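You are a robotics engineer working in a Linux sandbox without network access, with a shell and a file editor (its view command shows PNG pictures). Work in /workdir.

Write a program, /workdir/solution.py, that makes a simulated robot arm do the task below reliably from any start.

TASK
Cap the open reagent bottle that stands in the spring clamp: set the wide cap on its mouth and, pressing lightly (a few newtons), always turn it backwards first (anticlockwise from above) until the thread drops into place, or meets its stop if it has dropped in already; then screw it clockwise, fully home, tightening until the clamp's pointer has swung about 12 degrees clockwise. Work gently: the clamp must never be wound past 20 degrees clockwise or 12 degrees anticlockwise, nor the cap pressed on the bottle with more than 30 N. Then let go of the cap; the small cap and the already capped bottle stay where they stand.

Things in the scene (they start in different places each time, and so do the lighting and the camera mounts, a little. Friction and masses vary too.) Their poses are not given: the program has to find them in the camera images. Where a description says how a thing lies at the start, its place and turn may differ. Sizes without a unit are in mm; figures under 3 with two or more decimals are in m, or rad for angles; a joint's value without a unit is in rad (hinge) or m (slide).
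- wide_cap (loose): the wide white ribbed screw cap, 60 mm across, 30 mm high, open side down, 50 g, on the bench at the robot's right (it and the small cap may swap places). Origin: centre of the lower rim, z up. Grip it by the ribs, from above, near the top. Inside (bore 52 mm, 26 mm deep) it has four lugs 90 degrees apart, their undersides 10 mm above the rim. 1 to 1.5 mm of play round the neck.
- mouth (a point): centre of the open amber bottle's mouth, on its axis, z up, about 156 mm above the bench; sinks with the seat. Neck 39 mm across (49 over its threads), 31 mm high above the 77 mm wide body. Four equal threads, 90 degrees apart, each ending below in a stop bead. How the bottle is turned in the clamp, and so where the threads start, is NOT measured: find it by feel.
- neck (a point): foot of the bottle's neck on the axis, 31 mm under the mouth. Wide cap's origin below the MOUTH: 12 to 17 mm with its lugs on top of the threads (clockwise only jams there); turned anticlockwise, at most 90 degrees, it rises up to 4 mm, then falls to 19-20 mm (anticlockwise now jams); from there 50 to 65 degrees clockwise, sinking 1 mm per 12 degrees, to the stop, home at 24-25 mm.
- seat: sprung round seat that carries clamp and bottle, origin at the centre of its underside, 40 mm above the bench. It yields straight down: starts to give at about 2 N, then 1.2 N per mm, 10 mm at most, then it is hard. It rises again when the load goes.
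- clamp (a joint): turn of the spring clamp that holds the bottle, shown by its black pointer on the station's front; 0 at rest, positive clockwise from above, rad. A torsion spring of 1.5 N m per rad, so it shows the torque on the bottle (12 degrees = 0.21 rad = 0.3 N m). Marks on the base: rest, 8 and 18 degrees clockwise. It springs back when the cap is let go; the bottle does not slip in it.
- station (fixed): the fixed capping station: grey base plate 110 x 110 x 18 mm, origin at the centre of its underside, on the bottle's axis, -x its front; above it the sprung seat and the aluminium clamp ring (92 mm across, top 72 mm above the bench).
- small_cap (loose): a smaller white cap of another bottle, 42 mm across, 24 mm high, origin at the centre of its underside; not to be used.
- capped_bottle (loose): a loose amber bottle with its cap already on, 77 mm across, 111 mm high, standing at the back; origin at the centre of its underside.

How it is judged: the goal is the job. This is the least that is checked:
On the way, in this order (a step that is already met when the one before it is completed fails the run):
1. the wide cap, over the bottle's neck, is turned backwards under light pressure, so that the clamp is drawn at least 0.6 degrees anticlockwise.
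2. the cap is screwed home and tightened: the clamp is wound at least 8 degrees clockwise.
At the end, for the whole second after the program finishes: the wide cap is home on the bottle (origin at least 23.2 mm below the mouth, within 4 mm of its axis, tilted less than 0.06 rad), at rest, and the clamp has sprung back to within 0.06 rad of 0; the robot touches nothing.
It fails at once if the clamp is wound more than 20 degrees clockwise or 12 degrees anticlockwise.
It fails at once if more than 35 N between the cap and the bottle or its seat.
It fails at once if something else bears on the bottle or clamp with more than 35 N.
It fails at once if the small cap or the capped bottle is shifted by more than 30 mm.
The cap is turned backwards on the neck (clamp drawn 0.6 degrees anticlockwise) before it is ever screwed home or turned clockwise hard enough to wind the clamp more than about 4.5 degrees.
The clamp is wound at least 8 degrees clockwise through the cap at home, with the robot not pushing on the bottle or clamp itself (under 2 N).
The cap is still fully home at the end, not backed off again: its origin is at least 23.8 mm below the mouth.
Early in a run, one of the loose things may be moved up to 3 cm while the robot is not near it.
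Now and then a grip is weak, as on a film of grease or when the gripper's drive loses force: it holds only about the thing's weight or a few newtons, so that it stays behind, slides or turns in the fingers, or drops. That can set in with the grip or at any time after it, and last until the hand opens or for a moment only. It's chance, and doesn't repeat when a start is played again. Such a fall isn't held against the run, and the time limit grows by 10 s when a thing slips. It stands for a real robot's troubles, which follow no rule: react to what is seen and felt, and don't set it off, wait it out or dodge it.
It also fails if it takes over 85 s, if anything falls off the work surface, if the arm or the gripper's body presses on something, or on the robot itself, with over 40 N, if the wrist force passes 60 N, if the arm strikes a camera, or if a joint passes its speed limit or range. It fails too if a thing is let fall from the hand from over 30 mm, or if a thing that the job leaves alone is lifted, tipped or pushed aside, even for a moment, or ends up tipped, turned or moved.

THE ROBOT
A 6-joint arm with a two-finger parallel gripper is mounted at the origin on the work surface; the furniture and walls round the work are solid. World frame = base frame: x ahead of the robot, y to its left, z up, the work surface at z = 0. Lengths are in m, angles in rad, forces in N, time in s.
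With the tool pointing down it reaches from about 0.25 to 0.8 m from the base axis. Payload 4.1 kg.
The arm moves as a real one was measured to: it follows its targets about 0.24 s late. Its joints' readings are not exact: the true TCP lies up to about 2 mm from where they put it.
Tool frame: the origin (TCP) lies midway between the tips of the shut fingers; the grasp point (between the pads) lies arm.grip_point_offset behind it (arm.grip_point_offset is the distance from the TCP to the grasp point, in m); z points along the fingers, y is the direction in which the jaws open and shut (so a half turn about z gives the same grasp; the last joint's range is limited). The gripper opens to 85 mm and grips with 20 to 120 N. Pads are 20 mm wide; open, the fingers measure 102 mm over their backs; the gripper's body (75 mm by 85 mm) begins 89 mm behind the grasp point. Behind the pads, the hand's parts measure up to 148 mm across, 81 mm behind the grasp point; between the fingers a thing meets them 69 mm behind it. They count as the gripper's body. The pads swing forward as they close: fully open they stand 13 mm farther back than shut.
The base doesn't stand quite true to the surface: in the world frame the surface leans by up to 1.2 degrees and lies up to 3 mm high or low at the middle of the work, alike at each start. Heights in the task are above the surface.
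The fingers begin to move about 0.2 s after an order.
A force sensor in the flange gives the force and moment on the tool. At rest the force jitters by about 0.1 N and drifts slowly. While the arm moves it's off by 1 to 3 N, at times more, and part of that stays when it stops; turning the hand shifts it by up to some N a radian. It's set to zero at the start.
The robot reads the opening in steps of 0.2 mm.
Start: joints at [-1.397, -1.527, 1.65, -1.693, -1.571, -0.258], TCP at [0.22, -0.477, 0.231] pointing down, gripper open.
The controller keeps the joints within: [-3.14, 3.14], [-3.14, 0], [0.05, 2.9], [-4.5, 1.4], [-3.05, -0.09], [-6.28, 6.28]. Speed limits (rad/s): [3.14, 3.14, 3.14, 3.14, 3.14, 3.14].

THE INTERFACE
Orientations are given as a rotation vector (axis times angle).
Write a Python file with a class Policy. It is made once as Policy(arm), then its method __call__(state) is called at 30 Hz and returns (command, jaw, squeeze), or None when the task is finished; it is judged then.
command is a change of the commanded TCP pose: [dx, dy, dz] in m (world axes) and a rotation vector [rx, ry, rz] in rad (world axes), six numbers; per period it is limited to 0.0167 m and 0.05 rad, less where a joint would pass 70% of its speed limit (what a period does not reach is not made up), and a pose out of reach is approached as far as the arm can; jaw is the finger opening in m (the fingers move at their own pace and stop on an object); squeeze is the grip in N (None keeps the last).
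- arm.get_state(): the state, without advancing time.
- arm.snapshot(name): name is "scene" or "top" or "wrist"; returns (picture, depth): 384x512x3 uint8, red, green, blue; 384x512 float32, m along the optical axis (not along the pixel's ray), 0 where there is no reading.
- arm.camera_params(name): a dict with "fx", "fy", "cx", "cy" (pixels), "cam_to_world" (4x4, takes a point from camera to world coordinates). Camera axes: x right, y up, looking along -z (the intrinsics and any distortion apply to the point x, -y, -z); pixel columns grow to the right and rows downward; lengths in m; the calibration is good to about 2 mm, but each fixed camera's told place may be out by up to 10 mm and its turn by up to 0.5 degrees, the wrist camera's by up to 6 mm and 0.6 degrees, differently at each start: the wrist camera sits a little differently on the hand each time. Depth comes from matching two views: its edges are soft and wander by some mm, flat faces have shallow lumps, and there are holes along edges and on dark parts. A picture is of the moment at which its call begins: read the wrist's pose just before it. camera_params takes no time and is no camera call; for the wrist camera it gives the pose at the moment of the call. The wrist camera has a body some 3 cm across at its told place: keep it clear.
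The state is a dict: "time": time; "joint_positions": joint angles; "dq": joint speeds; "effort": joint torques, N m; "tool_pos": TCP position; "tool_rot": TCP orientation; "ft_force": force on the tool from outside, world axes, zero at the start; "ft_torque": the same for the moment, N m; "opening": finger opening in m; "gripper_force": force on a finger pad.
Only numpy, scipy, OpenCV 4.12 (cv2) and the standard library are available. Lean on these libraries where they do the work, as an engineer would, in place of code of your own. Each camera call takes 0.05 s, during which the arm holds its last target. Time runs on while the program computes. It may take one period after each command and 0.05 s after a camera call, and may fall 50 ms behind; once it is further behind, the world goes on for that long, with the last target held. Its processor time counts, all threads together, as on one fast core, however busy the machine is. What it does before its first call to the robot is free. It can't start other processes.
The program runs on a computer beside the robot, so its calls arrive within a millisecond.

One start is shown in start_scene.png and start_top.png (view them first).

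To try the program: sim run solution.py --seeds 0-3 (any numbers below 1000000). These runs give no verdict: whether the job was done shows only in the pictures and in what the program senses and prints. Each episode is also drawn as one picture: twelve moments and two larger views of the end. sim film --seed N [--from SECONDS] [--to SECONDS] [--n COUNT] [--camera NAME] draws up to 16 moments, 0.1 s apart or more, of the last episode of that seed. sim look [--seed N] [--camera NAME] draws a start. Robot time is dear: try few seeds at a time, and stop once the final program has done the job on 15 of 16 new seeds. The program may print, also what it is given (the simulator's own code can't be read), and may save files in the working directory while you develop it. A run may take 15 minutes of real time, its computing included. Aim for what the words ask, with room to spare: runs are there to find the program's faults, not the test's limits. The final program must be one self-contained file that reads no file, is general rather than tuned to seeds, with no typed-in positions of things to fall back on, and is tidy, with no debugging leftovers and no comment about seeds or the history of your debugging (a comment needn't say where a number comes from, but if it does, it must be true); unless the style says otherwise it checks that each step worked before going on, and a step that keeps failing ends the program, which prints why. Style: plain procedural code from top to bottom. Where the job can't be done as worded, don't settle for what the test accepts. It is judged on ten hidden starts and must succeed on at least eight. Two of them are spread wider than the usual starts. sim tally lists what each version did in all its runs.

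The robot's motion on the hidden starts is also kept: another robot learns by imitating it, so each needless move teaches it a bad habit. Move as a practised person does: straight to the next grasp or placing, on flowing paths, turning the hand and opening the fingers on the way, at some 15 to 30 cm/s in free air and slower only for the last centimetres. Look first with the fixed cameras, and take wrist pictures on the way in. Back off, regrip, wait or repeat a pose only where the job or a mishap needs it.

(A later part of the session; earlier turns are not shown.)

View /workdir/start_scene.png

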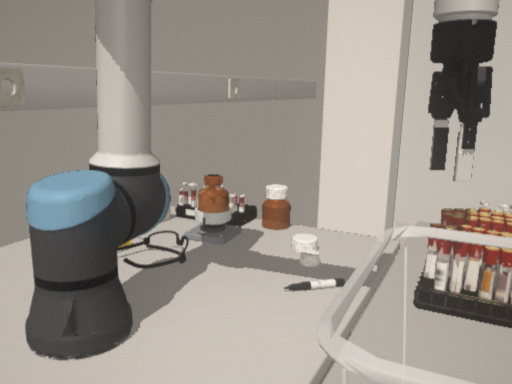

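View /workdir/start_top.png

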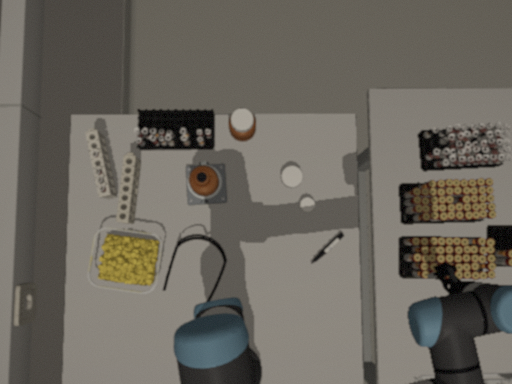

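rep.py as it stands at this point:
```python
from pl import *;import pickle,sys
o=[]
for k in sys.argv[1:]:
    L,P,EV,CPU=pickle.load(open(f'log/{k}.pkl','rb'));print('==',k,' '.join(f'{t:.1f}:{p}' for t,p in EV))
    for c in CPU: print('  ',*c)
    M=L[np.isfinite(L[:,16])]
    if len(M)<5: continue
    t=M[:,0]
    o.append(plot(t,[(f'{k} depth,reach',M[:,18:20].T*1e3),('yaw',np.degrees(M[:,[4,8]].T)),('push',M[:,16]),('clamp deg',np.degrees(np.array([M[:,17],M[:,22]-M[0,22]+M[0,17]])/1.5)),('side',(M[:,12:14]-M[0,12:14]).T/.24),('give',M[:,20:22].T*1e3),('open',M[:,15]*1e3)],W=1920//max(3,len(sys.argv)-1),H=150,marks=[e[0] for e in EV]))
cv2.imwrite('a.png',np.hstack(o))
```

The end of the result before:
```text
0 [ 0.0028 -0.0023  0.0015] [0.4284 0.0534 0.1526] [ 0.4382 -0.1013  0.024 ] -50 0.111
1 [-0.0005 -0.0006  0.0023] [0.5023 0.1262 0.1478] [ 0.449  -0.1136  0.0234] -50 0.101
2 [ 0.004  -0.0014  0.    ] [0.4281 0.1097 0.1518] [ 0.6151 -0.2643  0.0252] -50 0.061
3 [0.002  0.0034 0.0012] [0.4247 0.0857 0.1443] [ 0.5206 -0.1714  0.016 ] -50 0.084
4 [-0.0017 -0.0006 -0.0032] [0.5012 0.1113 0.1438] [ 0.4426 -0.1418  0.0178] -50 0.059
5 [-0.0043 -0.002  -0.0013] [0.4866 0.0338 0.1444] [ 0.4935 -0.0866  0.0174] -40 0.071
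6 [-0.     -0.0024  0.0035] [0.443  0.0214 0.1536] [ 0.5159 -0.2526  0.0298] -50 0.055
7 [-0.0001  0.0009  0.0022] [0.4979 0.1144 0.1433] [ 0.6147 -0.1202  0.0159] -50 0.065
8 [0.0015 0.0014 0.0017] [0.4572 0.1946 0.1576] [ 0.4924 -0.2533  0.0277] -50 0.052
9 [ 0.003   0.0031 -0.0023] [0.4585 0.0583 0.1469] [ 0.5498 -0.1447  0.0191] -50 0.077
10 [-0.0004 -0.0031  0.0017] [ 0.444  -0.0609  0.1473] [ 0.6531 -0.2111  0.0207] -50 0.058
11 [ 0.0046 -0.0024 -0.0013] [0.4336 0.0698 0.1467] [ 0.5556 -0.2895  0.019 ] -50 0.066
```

```bash
cd /workdir; sim run dev.py --seeds 0-2 | grep -v drawn; python3 rep.py 0 1 2
```

View /workdir/a.png

```text
seed 0: ran (15.47 s)
  peaks (forces smoothed over 0.04 s; joint_speed as a share of its limit): {'wrist_N': 26.87, 'joint_speed': 0.23}
  printed:
    done: the cap is 25.3 mm down, tightened to 12.0 degrees
    log 0
seed 1: ran (18.93 s)
  peaks (forces smoothed over 0.04 s; joint_speed as a share of its limit): {'wrist_N': 16.64, 'joint_speed': 0.4}
  printed:
    the cap has slipped out of the fingers
    done: the cap is 24.8 mm down, tightened to 12.1 degrees
    log 2
seed 2: ran (13.73 s)
  peaks (forces smoothed over 0.04 s; joint_speed as a share of its limit): {'wrist_N': 12.72, 'joint_speed': 0.25}
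  printed:
    done: the cap is 24.9 mm down, tightened to 11.7 degrees
    log 1
3 run
== 0 0.0:pick_up 3.1:pick_up/wait 3.2:pick_up/close_hand 3.5:pick_up/close_hand/wait 3.7:carry 5.2:set_on/lower 6.0:set_on/settle 6.4:turn_back 10.3:screw_home 13.0:open_hand 13.6:move
   -0.03 find_bottle 16 [428.5, 52.79999923706055, 153.0]
   -0.03 find_loose_cap 14 [435.6, -98.6, 25.3]
   -0.03 choose_yaw 0 0.7453976514952118
   1.78 find_loose_cap 12 [427.0, -97.2, 23.9]
   1.78 choose_yaw 2 0.7453976514952118
   2.27 find_loose_cap 22 [427.5, -98.8, 23.3]
   2.62 find_loose_cap 7 [428.9, -100.5, 23.4]
   4.47 find_mouth 47 [420.6, 50.0, 149.6]
   4.47 find_cap_at_hand 22 ([0.6, -0.2, -19.7], np.float64(0.4))
   4.75 find_mouth 15 [420.3, 50.1, 149.4]
   4.75 find_cap_at_hand 15 ([0.8, 0.1, -19.7], np.float64(0.3))
   4.93 find_mouth 28 [420.5, 50.1, 149.3]
   4.93 find_cap_at_hand 23 ([0.7, -0.1, -19.7], np.float64(0.5))
   13.55 find_cap_at_hand 9 ([1.3, 0.1, -21.2], np.float64(0.4))
== 1 0.0:pick_up 3.2:pick_up/wait 3.2:pick_up/close_hand 3.6:pick_up/close_hand/wait 3.8:carry 6.4:set_on/lower 7.2:set_on/settle 8.0:turn_back 8.6:screw_home 11.2:open_hand 11.8:move
   -0.03 find_bottle 27 [425.70001220703125, 108.4000015258789, 151.89999389648438]
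   -0.03 find_loose_cap 35 [614.5, -262.9, 25.0]
   -0.03 choose_yaw 0 1.1685486240248313
   1.82 find_loose_cap 7 [620.2, -260.6, 21.2]
   1.82 choose_yaw 2 1.1685486240248313
   2.33 find_loose_cap 17 [620.8, -260.7, 21.6]
   2.68 find_loose_cap 8 [621.3, -260.5, 21.6]
   5.67 find_mouth 12 [418.4, 107.3, 145.0]
   5.67 find_cap_at_hand 12 ([1.0, 0.1, -19.5], np.float64(0.9))
   5.92 find_mouth 13 [418.6, 107.3, 145.3]
   5.92 find_cap_at_hand 9 ([1.1, 0.1, -19.6], np.float64(0.6))
   6.07 find_mouth 24 [418.8, 107.1, 145.4]
   6.07 find_cap_at_hand 16 ([0.9, 0.2, -19.5], np.float64(0.7))
   11.82 find_cap_at_hand 24 ([1.2, 0.6, -20.3], np.float64(1.0))
== 2 0.0:pick_up 3.1:pick_up/wait 3.2:pick_up/close_hand 3.6:pick_up/close_hand/wait 3.7:carry 4.3:find_cap_again/move 4.7:find_cap_again/wait 5.1:pick_up 6.9:pick_up/wait 7.0:pick_up/close_hand 7.4:pick_up/close_hand/wait 7.5:carry 9.7:set_on/lower 10.4:set_on/settle 11.1:turn_back 13.8:screw_home 16.5:open_hand 17.0:move
   -0.03 find_bottle 26 [422.79998779296875, 86.0999984741211, 144.1999969482422]
   -0.03 find_loose_cap 50 [521.3, -171.3, 15.8]
   -0.03 choose_yaw 0 1.0638977851853246
   1.78 find_loose_cap 11 [524.1, -184.6, 21.4]
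   1.78 choose_yaw 0 1.0638977851853246
   2.27 find_loose_cap 18 [525.7, -186.7, 21.9]
   2.62 find_loose_cap 8 [548.9, -197.3, 22.0]
   5.07 find_loose_cap 29 [547.2, -195.9, 22.2]
   5.07 choose_yaw 0 2.471427926494309
   5.15 find_loose_cap 5 [547.6, -196.0, 22.3]
   8.97 find_mouth 16 [429.6, 72.2, 146.5]
   8.97 find_cap_at_hand 9 ([-0.0, 0.0, -19.8], np.float64(0.5))
   9.15 find_mouth 40 [430.1, 72.3, 146.6]
   9.15 find_cap_at_hand 20 ([0.0, -0.1, -19.8], np.float64(0.6))
   9.3 find_mouth 13 [430.4, 72.4, 146.6]
   9.3 find_cap_at_hand 9 ([-0.0, 0.2, -19.8], np.float64(0.5))
   17.02 find_cap_at_hand 18 ([-0.1, 0.7, -21.3], np.float64(0.6))
```

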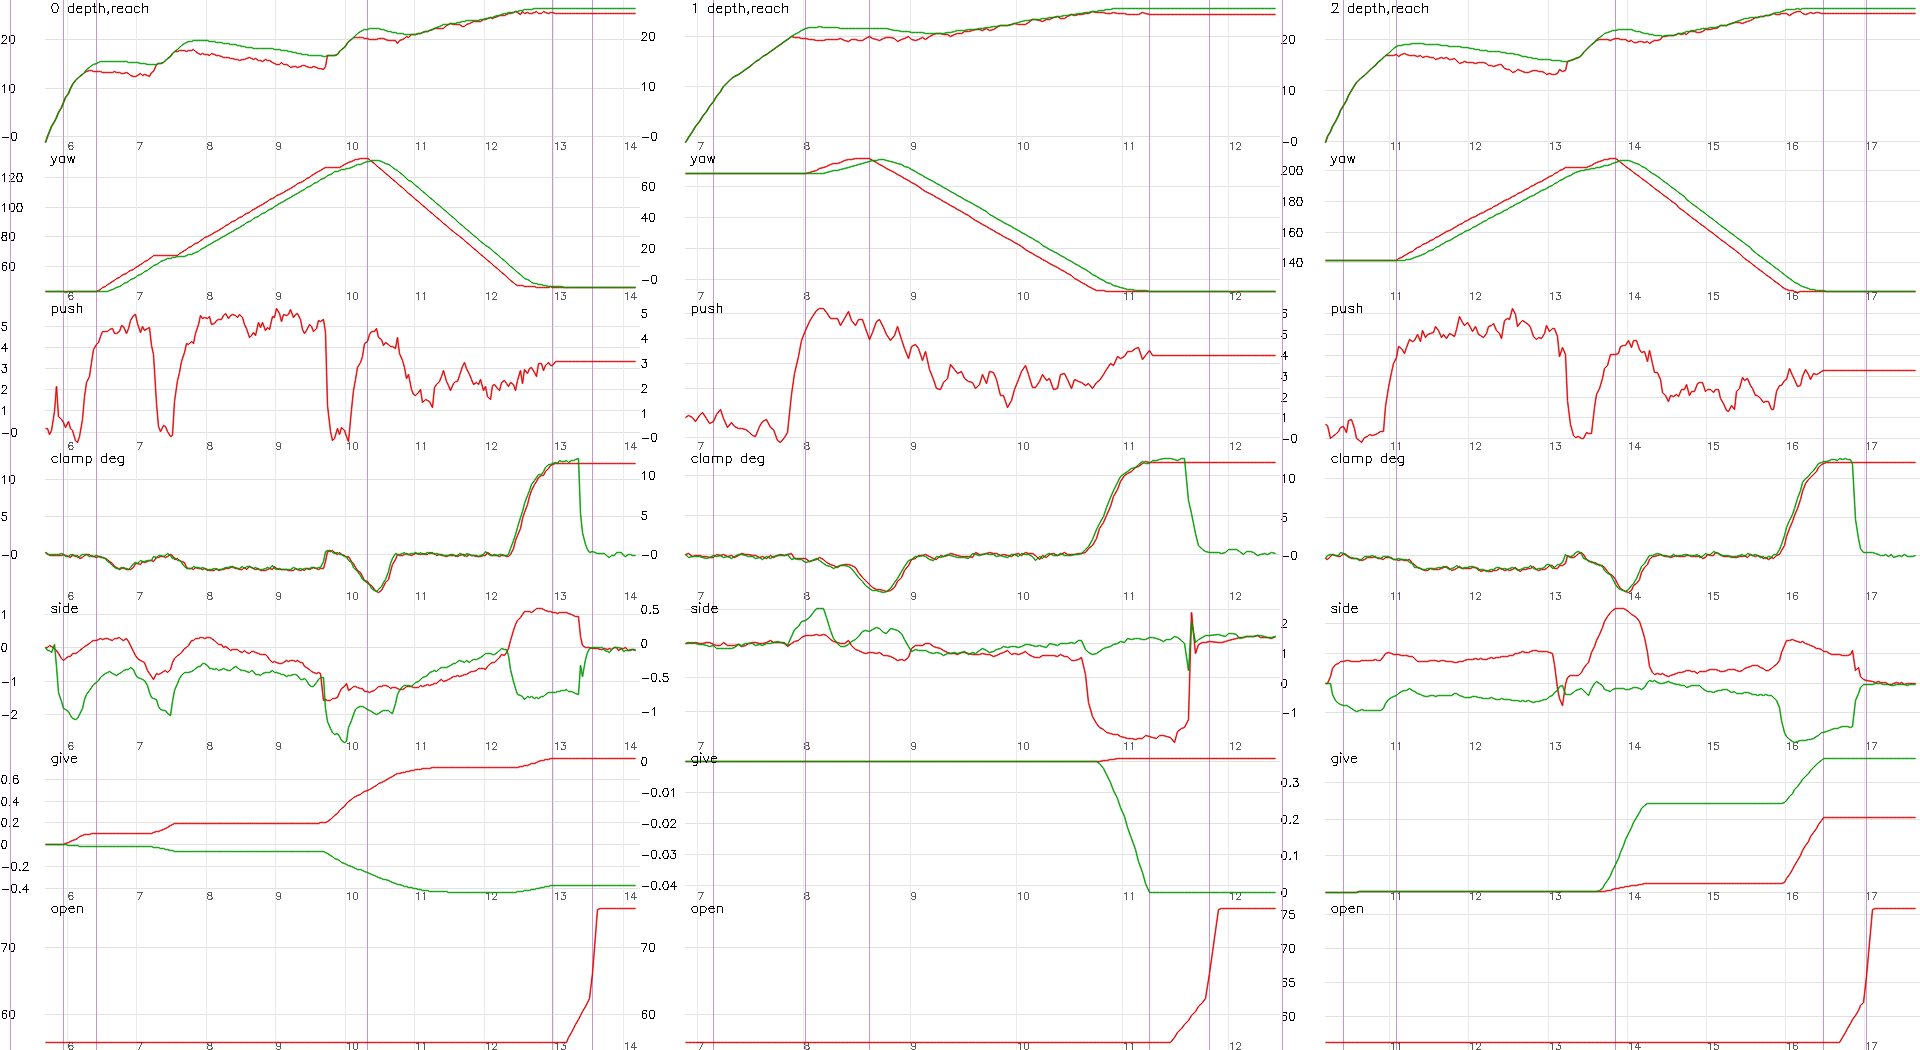

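```bash
cd /workdir; python3 - <<'E'
import pickle,numpy as np,solution as S
from types import SimpleNamespace as N
np.set_printoptions(precision=4,suppress=True,linewidth=200)
for k in (0,1):
  L,PI,base,corr,B=pickle.load(open(f'ex/{k}.pkl','rb'))
  for n,s,p,im,dep,ph in PI[3:9]:
    arm=N(get_state=lambda:s,camera_params=lambda n:p,snapshot=lambda n:(im,dep))
    v=S.look(N(arm=arm,bench=B,camera_shift=corr),'wrist');print(k,round(s['time'],2),v.tcp,S.find_loose_cap(v))
L=pickle.load(open('log/2.pkl','rb'))[0];m=(L[:,0]>2.2)&(L[:,0]<4.5);print(L[m][::2][:,[0,1,2,3,5,6,7,11,15]])
E
cat > inj_drop.py <<'E'
import random
_F=[None,None]
def HOOK(bot,ph):
    if ph=='carry' and _F[1] is None:
        if _F[0] is None: _F[0]=bot.time+[.45,.7,.85,1.0,1.15,1.3][int(bot.pose[0]*1e4)%6]*(1.0 if bot.pose[1]>-.15 else 1.4)
        if bot.time>_F[0]: bot.jaw=.0625;_F[1]=bot.time;print('drop at',bot.time,bot.pose.round(3))
    elif ph=='carry' and _F[1] and bot.time>_F[1]+.3 and bot.jaw==.0625: bot.jaw=JAW_SHUT
    if _F[1] and bot.time>_F[1]+2: raise GiveUp('test end')
E
cat solution.py devtail.py inj_drop.py > dev.py; sim run dev.py --seeds 3-10 | grep -v "peaks\|printed"
```

```text
0 2.65 [ 0.4346 -0.1     0.1939] [ 0.4275 -0.1002  0.0238]
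0 3.0 [ 0.4358 -0.0988  0.1522] [ 0.4281 -0.1009  0.0238]
0 3.35 [ 0.4357 -0.0986  0.1004] [ 0.4318 -0.1182  0.0238]
0 3.9 [ 0.4353 -0.0983  0.0803] [ 0.4328 -0.1186  0.024 ]
0 4.28 [ 0.4352 -0.0995  0.0751] [ 0.4316 -0.1182  0.0239]
0 4.67 [ 0.4343 -0.1065  0.0467] [ 0.4317 -0.1189  0.0239]
1 2.65 [ 0.5192 -0.1716  0.1939] [ 0.5492 -0.197   0.022 ]
1 3.0 [ 0.5207 -0.1706  0.1522] [ 0.5488 -0.1975  0.0219]
1 3.35 [ 0.5206 -0.1704  0.1004] [ 0.5497 -0.1974  0.022 ]
1 3.9 [ 0.5203 -0.1702  0.0803] [ 0.548  -0.1977  0.0222]
1 4.28 [ 0.5221 -0.1718  0.0751] [ 0.5493 -0.1975  0.0221]
1 4.67 [ 0.5325 -0.1813  0.0461] [ 0.5493 -0.1976  0.0222]
[[ 2.2333  0.5219 -0.1866  0.1225  0.5056 -0.2011  0.1761 -0.0863  0.0759]
 [ 2.35    0.5234 -0.1864  0.1067  0.5152 -0.1935  0.1496  0.2229  0.0759]
 [ 2.4167  0.5248 -0.1864  0.0808  0.5183 -0.1908  0.1362  1.0785  0.0759]
 [ 2.4833  0.5253 -0.1865  0.0673  0.521  -0.1894  0.1219  0.8786  0.0759]
 [ 2.55    0.5255 -0.1866  0.0548  0.5229 -0.1884  0.106   0.4618  0.0759]
 [ 2.6167  0.5256 -0.1867  0.0434  0.5242 -0.1879  0.0905  0.8658  0.0759]
 [ 2.7333  0.5329 -0.19    0.0263  0.5253 -0.1874  0.0668  0.065   0.0759]
 [ 2.8     0.5402 -0.1933  0.0183  0.5267 -0.1877  0.0561  1.1235  0.0759]
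 [ 2.8667  0.5447 -0.1953  0.0118  0.5298 -0.1889  0.0451  0.5094  0.0759]
 [ 2.9333  0.5468 -0.1963  0.0067  0.5338 -0.1906  0.0347  0.6325  0.0759]
 [ 3.      0.5479 -0.1968  0.0032  0.5379 -0.1924  0.0257  0.0131  0.0759]
 [ 3.0667  0.5484 -0.1971  0.0013  0.5413 -0.194   0.0183 -0.0255  0.0759]
 [ 3.1333  0.5487 -0.1972  0.001   0.5438 -0.1951  0.0124  0.3379  0.0759]
 [ 3.2     0.5487 -0.1972  0.001   0.5456 -0.1958  0.0081 -0.0556  0.0759]
 [ 3.2667  0.5487 -0.1972  0.001   0.5468 -0.1963  0.0053 -0.2335  0.0759]
 [ 3.3333  0.5487 -0.1972  0.001   0.5475 -0.1967  0.0035 -0.1043  0.0759]
 [ 3.4     0.5487 -0.1972  0.001   0.548  -0.1969  0.0025  0.6771  0.0759]
 [ 3.4667  0.5487 -0.1972  0.001   0.5483 -0.197   0.0018  0.5848  0.0706]
 [ 3.5333  0.5487 -0.1972  0.001   0.5484 -0.1971  0.0015  0.0699  0.0646]
 [ 3.6     0.5487 -0.1972  0.001   0.5486 -0.1971  0.0014  9.2486  0.0588]
 [ 3.6667  0.5487 -0.1972  0.001   0.5492 -0.1975  0.0021 14.0952  0.0565]
 [ 3.7333  0.5487 -0.1972  0.001   0.5492 -0.1975  0.0021 15.6732  0.0565]
 [ 3.8     0.5487 -0.1972  0.0021  0.5491 -0.1975  0.0018  6.0832  0.055 ]
 [ 3.8667  0.5487 -0.1971  0.0056  0.5488 -0.1972  0.0014 -0.0003  0.0581]
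 [ 3.9333  0.5486 -0.1969  0.0111  0.5486 -0.1971  0.0018 -0.237   0.0584]
 [ 4.      0.5483 -0.1964  0.0186  0.5485 -0.1971  0.0036 -1.0283  0.0584]
 [ 4.0667  0.5478 -0.1952  0.0279  0.5485 -0.1969  0.0069 -1.2345  0.0584]
 [ 4.1333  0.547  -0.1933  0.0387  0.5484 -0.1966  0.0119 -1.3428  0.0584]
 [ 4.2     0.5456 -0.1902  0.0508  0.5481 -0.1959  0.0186 -1.3858  0.0549]
 [ 4.2667  0.5436 -0.1858  0.0638  0.5477 -0.1948  0.0269 -1.0842  0.048 ]
 [ 4.3333  0.5436 -0.1858  0.0658  0.5469 -0.1929  0.0366 -0.4729  0.046 ]
 [ 4.4     0.5436 -0.1858  0.0709  0.5461 -0.1907  0.0462  0.7968  0.046 ]
 [ 4.4667  0.5436 -0.1858  0.0775  0.5453 -0.189   0.0542 -0.2427  0.046 ]]
seed 3: ran (7.9 s)
    drop at 4.5333 [ 0.472 -0.09   0.094  0.512]
    the cap has slipped out of the fingers
    giving up: test end
    log 4
seed 4: ran (8.25 s)
    drop at 4.9167 [ 0.477 -0.019  0.172  0.5  ]
    the cap has slipped out of the fingers
    giving up: test end
    log 5
seed 5: ran (10.55 s)
    the cap has slipped out of the fingers
    drop at 7.2167 [ 4.950e-01 -9.000e-02  1.000e-03  2.145e+00]
    the cap has slipped out of the fingers
    giving up: test end
    log 6
seed 6: ran (7.42 s)
    drop at 4.1 [ 0.515 -0.247  0.041  0.962]
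    the cap has slipped out of the fingers
    giving up: test end
    log 3
seed 7: ran (8.85 s)
    drop at 5.5167 [ 0.557 -0.007  0.171  1.167]
    the cap has slipped out of the fingers
    giving up: test end
    log 8
seed 8: ran (7.6 s)
    drop at 4.2667 [ 0.504 -0.213  0.09   0.782]
    the cap has slipped out of the fingers
    giving up: test end
    log 7
seed 9: ran (11.1 s)
    the cap has slipped out of the fingers
    drop at 7.7167 [ 0.664 -0.208  0.     2.697]
    the cap has slipped out of the fingers
    giving up: test end
    log 10
seed 10: ran (7.88 s)
    drop at 4.5 [ 0.547 -0.146  0.047  1.109]
    the cap has slipped out of the fingers
    giving up: test end
    log 9
seed 3 drawn, picture: /workdir/pics/film_30_3.png
seed 4 drawn, picture: /workdir/pics/film_30_4.png
seed 5 drawn, picture: /workdir/pics/film_30_5.png
seed 6 drawn, picture: /workdir/pics/film_30_6.png
seed 7 drawn, picture: /workdir/pics/film_30_7.png
seed 8 drawn, picture: /workdir/pics/film_30_8.png
seed 9 drawn, picture: /workdir/pics/film_30_9.png
seed 10 drawn, picture: /workdir/pics/film_30_10.png
8 run
```

```bash
cd /workdir; python3 - <<'E'
import cv2,numpy as np,pickle
np.set_printoptions(precision=4,suppress=True,linewidth=200)
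I=[cv2.imread(f'pics/film_30_{k}.png') for k in range(3,11)]
I=[cv2.resize(np.hstack([i[675:,:600],i[725:1025,750:1150].repeat(3,0)[::2].repeat(3,1)[:,::2]]),None,fx=.8,fy=.8) for i in I]
cv2.imwrite('a.png',np.vstack([np.hstack(I[i:i+2]) for i in range(0,8,2)]))
for k in (6,10):
    L,P,EV,CPU=pickle.load(open(f'log/{k}.pkl','rb'));print(EV)
    for c in CPU: print(*c)
    t=[e[0] for e in EV if e[1]=='carry'][0];m=(L[:,0]>t-.4)&(L[:,0]<t+.7);print(L[m][:,[0,7,11,15]].T)
E
```

View /workdir/a.png

```text
[(0.0, 'pick_up'), (3.3333, 'pick_up/wait'), (3.4, 'pick_up/close_hand'), (3.7667, 'pick_up/close_hand/wait'), (3.9333, 'carry'), (4.4, 'find_cap_again/move'), (4.7667, 'find_cap_again/wait'), (5.2, 'pick_up'), (6.6167, 'pick_up/wait'), (6.6833, 'pick_up/close_hand'), (7.05, 'pick_up/close_hand/wait'), (7.2167, 'carry'), (7.85, 'find_cap_again/move'), (7.8833, 'find_cap_again/wait'), (8.2833, 'pick_up')]
-0.03 find_bottle 9 [486.5, 36.0, 144.39999389648438]
-0.03 find_loose_cap 20 [492.7, -88.2, 17.6]
-0.03 choose_yaw 0 0.7484463253413233
1.95 find_loose_cap 8 [494.7, -88.8, 20.3]
1.95 choose_yaw 1 0.9229792505407562
2.47 find_loose_cap 12 [494.7, -89.3, 20.8]
2.82 find_loose_cap 7 [494.7, -89.3, 20.7]
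5.2 find_loose_cap 18 [494.2, -89.8, 20.9]
5.2 choose_yaw 1 1.970176344270894
5.28 find_loose_cap 10 [494.6, -90.0, 21.0]
5.28 choose_yaw 1 2.1447092694703267
5.47 find_loose_cap 9 [494.5, -89.6, 20.9]
8.28 find_loose_cap 12 [494.3, -89.3, 20.9]
8.28 choose_yaw 1 0.7484454104084028
8.37 find_loose_cap 8 [494.7, -89.4, 20.9]
8.37 choose_yaw 1 0.7484454104084028
[[ 3.5667  3.6     3.6333  3.6667  3.7     3.7333  3.7667  3.8     3.8333  3.8667  3.9     3.9333  3.9667  4.      4.0333  4.0667  4.1     4.1333  4.1667  4.2     4.2333  4.2667  4.3     4.3333
   4.3667  4.4     4.4333  4.4667  4.5     4.5333  4.5667  4.6   ]
 [ 0.0016  0.0011  0.0008  0.0006  0.0004  0.0002  0.0001  0.0003  0.0008  0.0008  0.0008  0.0008  0.0005  0.0002  0.0001  0.0001  0.0004  0.001   0.0021  0.0037  0.0058  0.0085  0.0117  0.0156
   0.02    0.025   0.0305  0.0365  0.0424  0.048   0.0529  0.0573]
 [ 0.0523  0.2089  0.109   0.1442  0.2871  0.0459  0.4826 12.7522 16.5223 18.0126 18.7706 11.4092  7.4278  4.2523  1.8098  0.9661  0.5958 -0.3366 -0.4726 -0.8093 -0.7807 -1.1277 -0.8122 -0.5958
  -0.4618 -0.4084 -0.3559 -0.2831 -0.1121  0.3442  0.4722  0.1254]
 [ 0.0759  0.0759  0.0735  0.0706  0.0676  0.0646  0.0616  0.0589  0.0575  0.0575  0.0575  0.0572  0.0572  0.057   0.0577  0.0582  0.0582  0.0582  0.0582  0.0582  0.0582  0.0582  0.0581  0.0547
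   0.0535  0.0471  0.046   0.046   0.046   0.046   0.046   0.046 ]]
[(0.0, 'pick_up'), (3.8, 'pick_up/wait'), (3.8667, 'pick_up/close_hand'), (4.2, 'pick_up/close_hand/wait'), (4.3667, 'carry'), (4.9, 'find_cap_again/move'), (5.2667, 'find_cap_again/wait'), (5.7, 'pick_up'), (7.1167, 'pick_up/wait'), (7.1833, 'pick_up/close_hand'), (7.55, 'pick_up/close_hand/wait'), (7.7167, 'carry'), (8.35, 'find_cap_again/move'), (8.45, 'find_cap_again/wait'), (8.85, 'pick_up')]
-0.03 find_bottle 12 [445.79998779296875, -61.099998474121094, 147.3000030517578]
-0.03 find_loose_cap 19 [653.5, -211.3, 21.7]
-0.03 choose_yaw 0 1.6431235965686426
2.25 find_loose_cap 6 [664.1, -207.4, 20.2]
2.25 choose_yaw 0 1.6431235965686426
2.8 find_loose_cap 13 [663.5, -208.3, 19.9]
3.22 find_loose_cap 4 [662.9, -208.6, 19.8]
5.7 find_loose_cap 11 [663.5, -207.2, 19.9]
5.7 choose_yaw 0 2.697664953579722
5.78 find_loose_cap 10 [662.5, -208.0, 19.9]
5.78 choose_yaw 1 2.697664953579722
6.3 find_loose_cap 7 [663.1, -207.3, 20.0]
8.85 find_loose_cap 11 [662.4, -206.8, 19.7]
8.85 choose_yaw 1 1.6504674023831243
8.93 find_loose_cap 5 [662.6, -206.7, 19.7]
8.93 choose_yaw 0 1.6504674023831243
9.72 find_loose_cap 9 [662.3, -206.8, 19.8]
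[[ 4.      4.0333  4.0667  4.1     4.1333  4.1667  4.2     4.2333  4.2667  4.3     4.3333  4.3667  4.4     4.4333  4.4667  4.5     4.5333  4.5667  4.6     4.6333  4.6667  4.7     4.7333  4.7667
   4.8     4.8333  4.8667  4.9     4.9333  4.9667  5.      5.0333]
 [ 0.001   0.0005  0.0001 -0.0002 -0.0004 -0.0006 -0.0007 -0.0008 -0.0006  0.0001  0.0001  0.0001  0.      0.0001 -0.0003 -0.0003 -0.0003 -0.0001  0.0006  0.0017  0.0033  0.0053  0.0077  0.0106
   0.014   0.0178  0.0221  0.0269  0.0319  0.0374  0.0428  0.0479]
 [-0.3795 -0.193  -0.2123 -0.638  -0.9503 -0.9067 -0.9727 -0.6908  5.2197  7.3365  9.7778 10.6377 11.169   6.5361  4.8002  3.6007  0.8605 -0.165  -0.5187 -0.9353 -1.3965 -1.6991 -1.7303 -1.5612
  -1.7411 -1.5785 -1.1117 -1.1393 -1.387  -0.9897 -0.9486 -1.0439]
 [ 0.0759  0.0759  0.0759  0.0735  0.0706  0.0676  0.0646  0.0616  0.0589  0.0572  0.0572  0.0572  0.0572  0.057   0.0561  0.0561  0.0582  0.0582  0.0584  0.0584  0.0584  0.0584  0.0584  0.0582
   0.0563  0.0549  0.0501  0.0464  0.046   0.046   0.046   0.046 ]]
```

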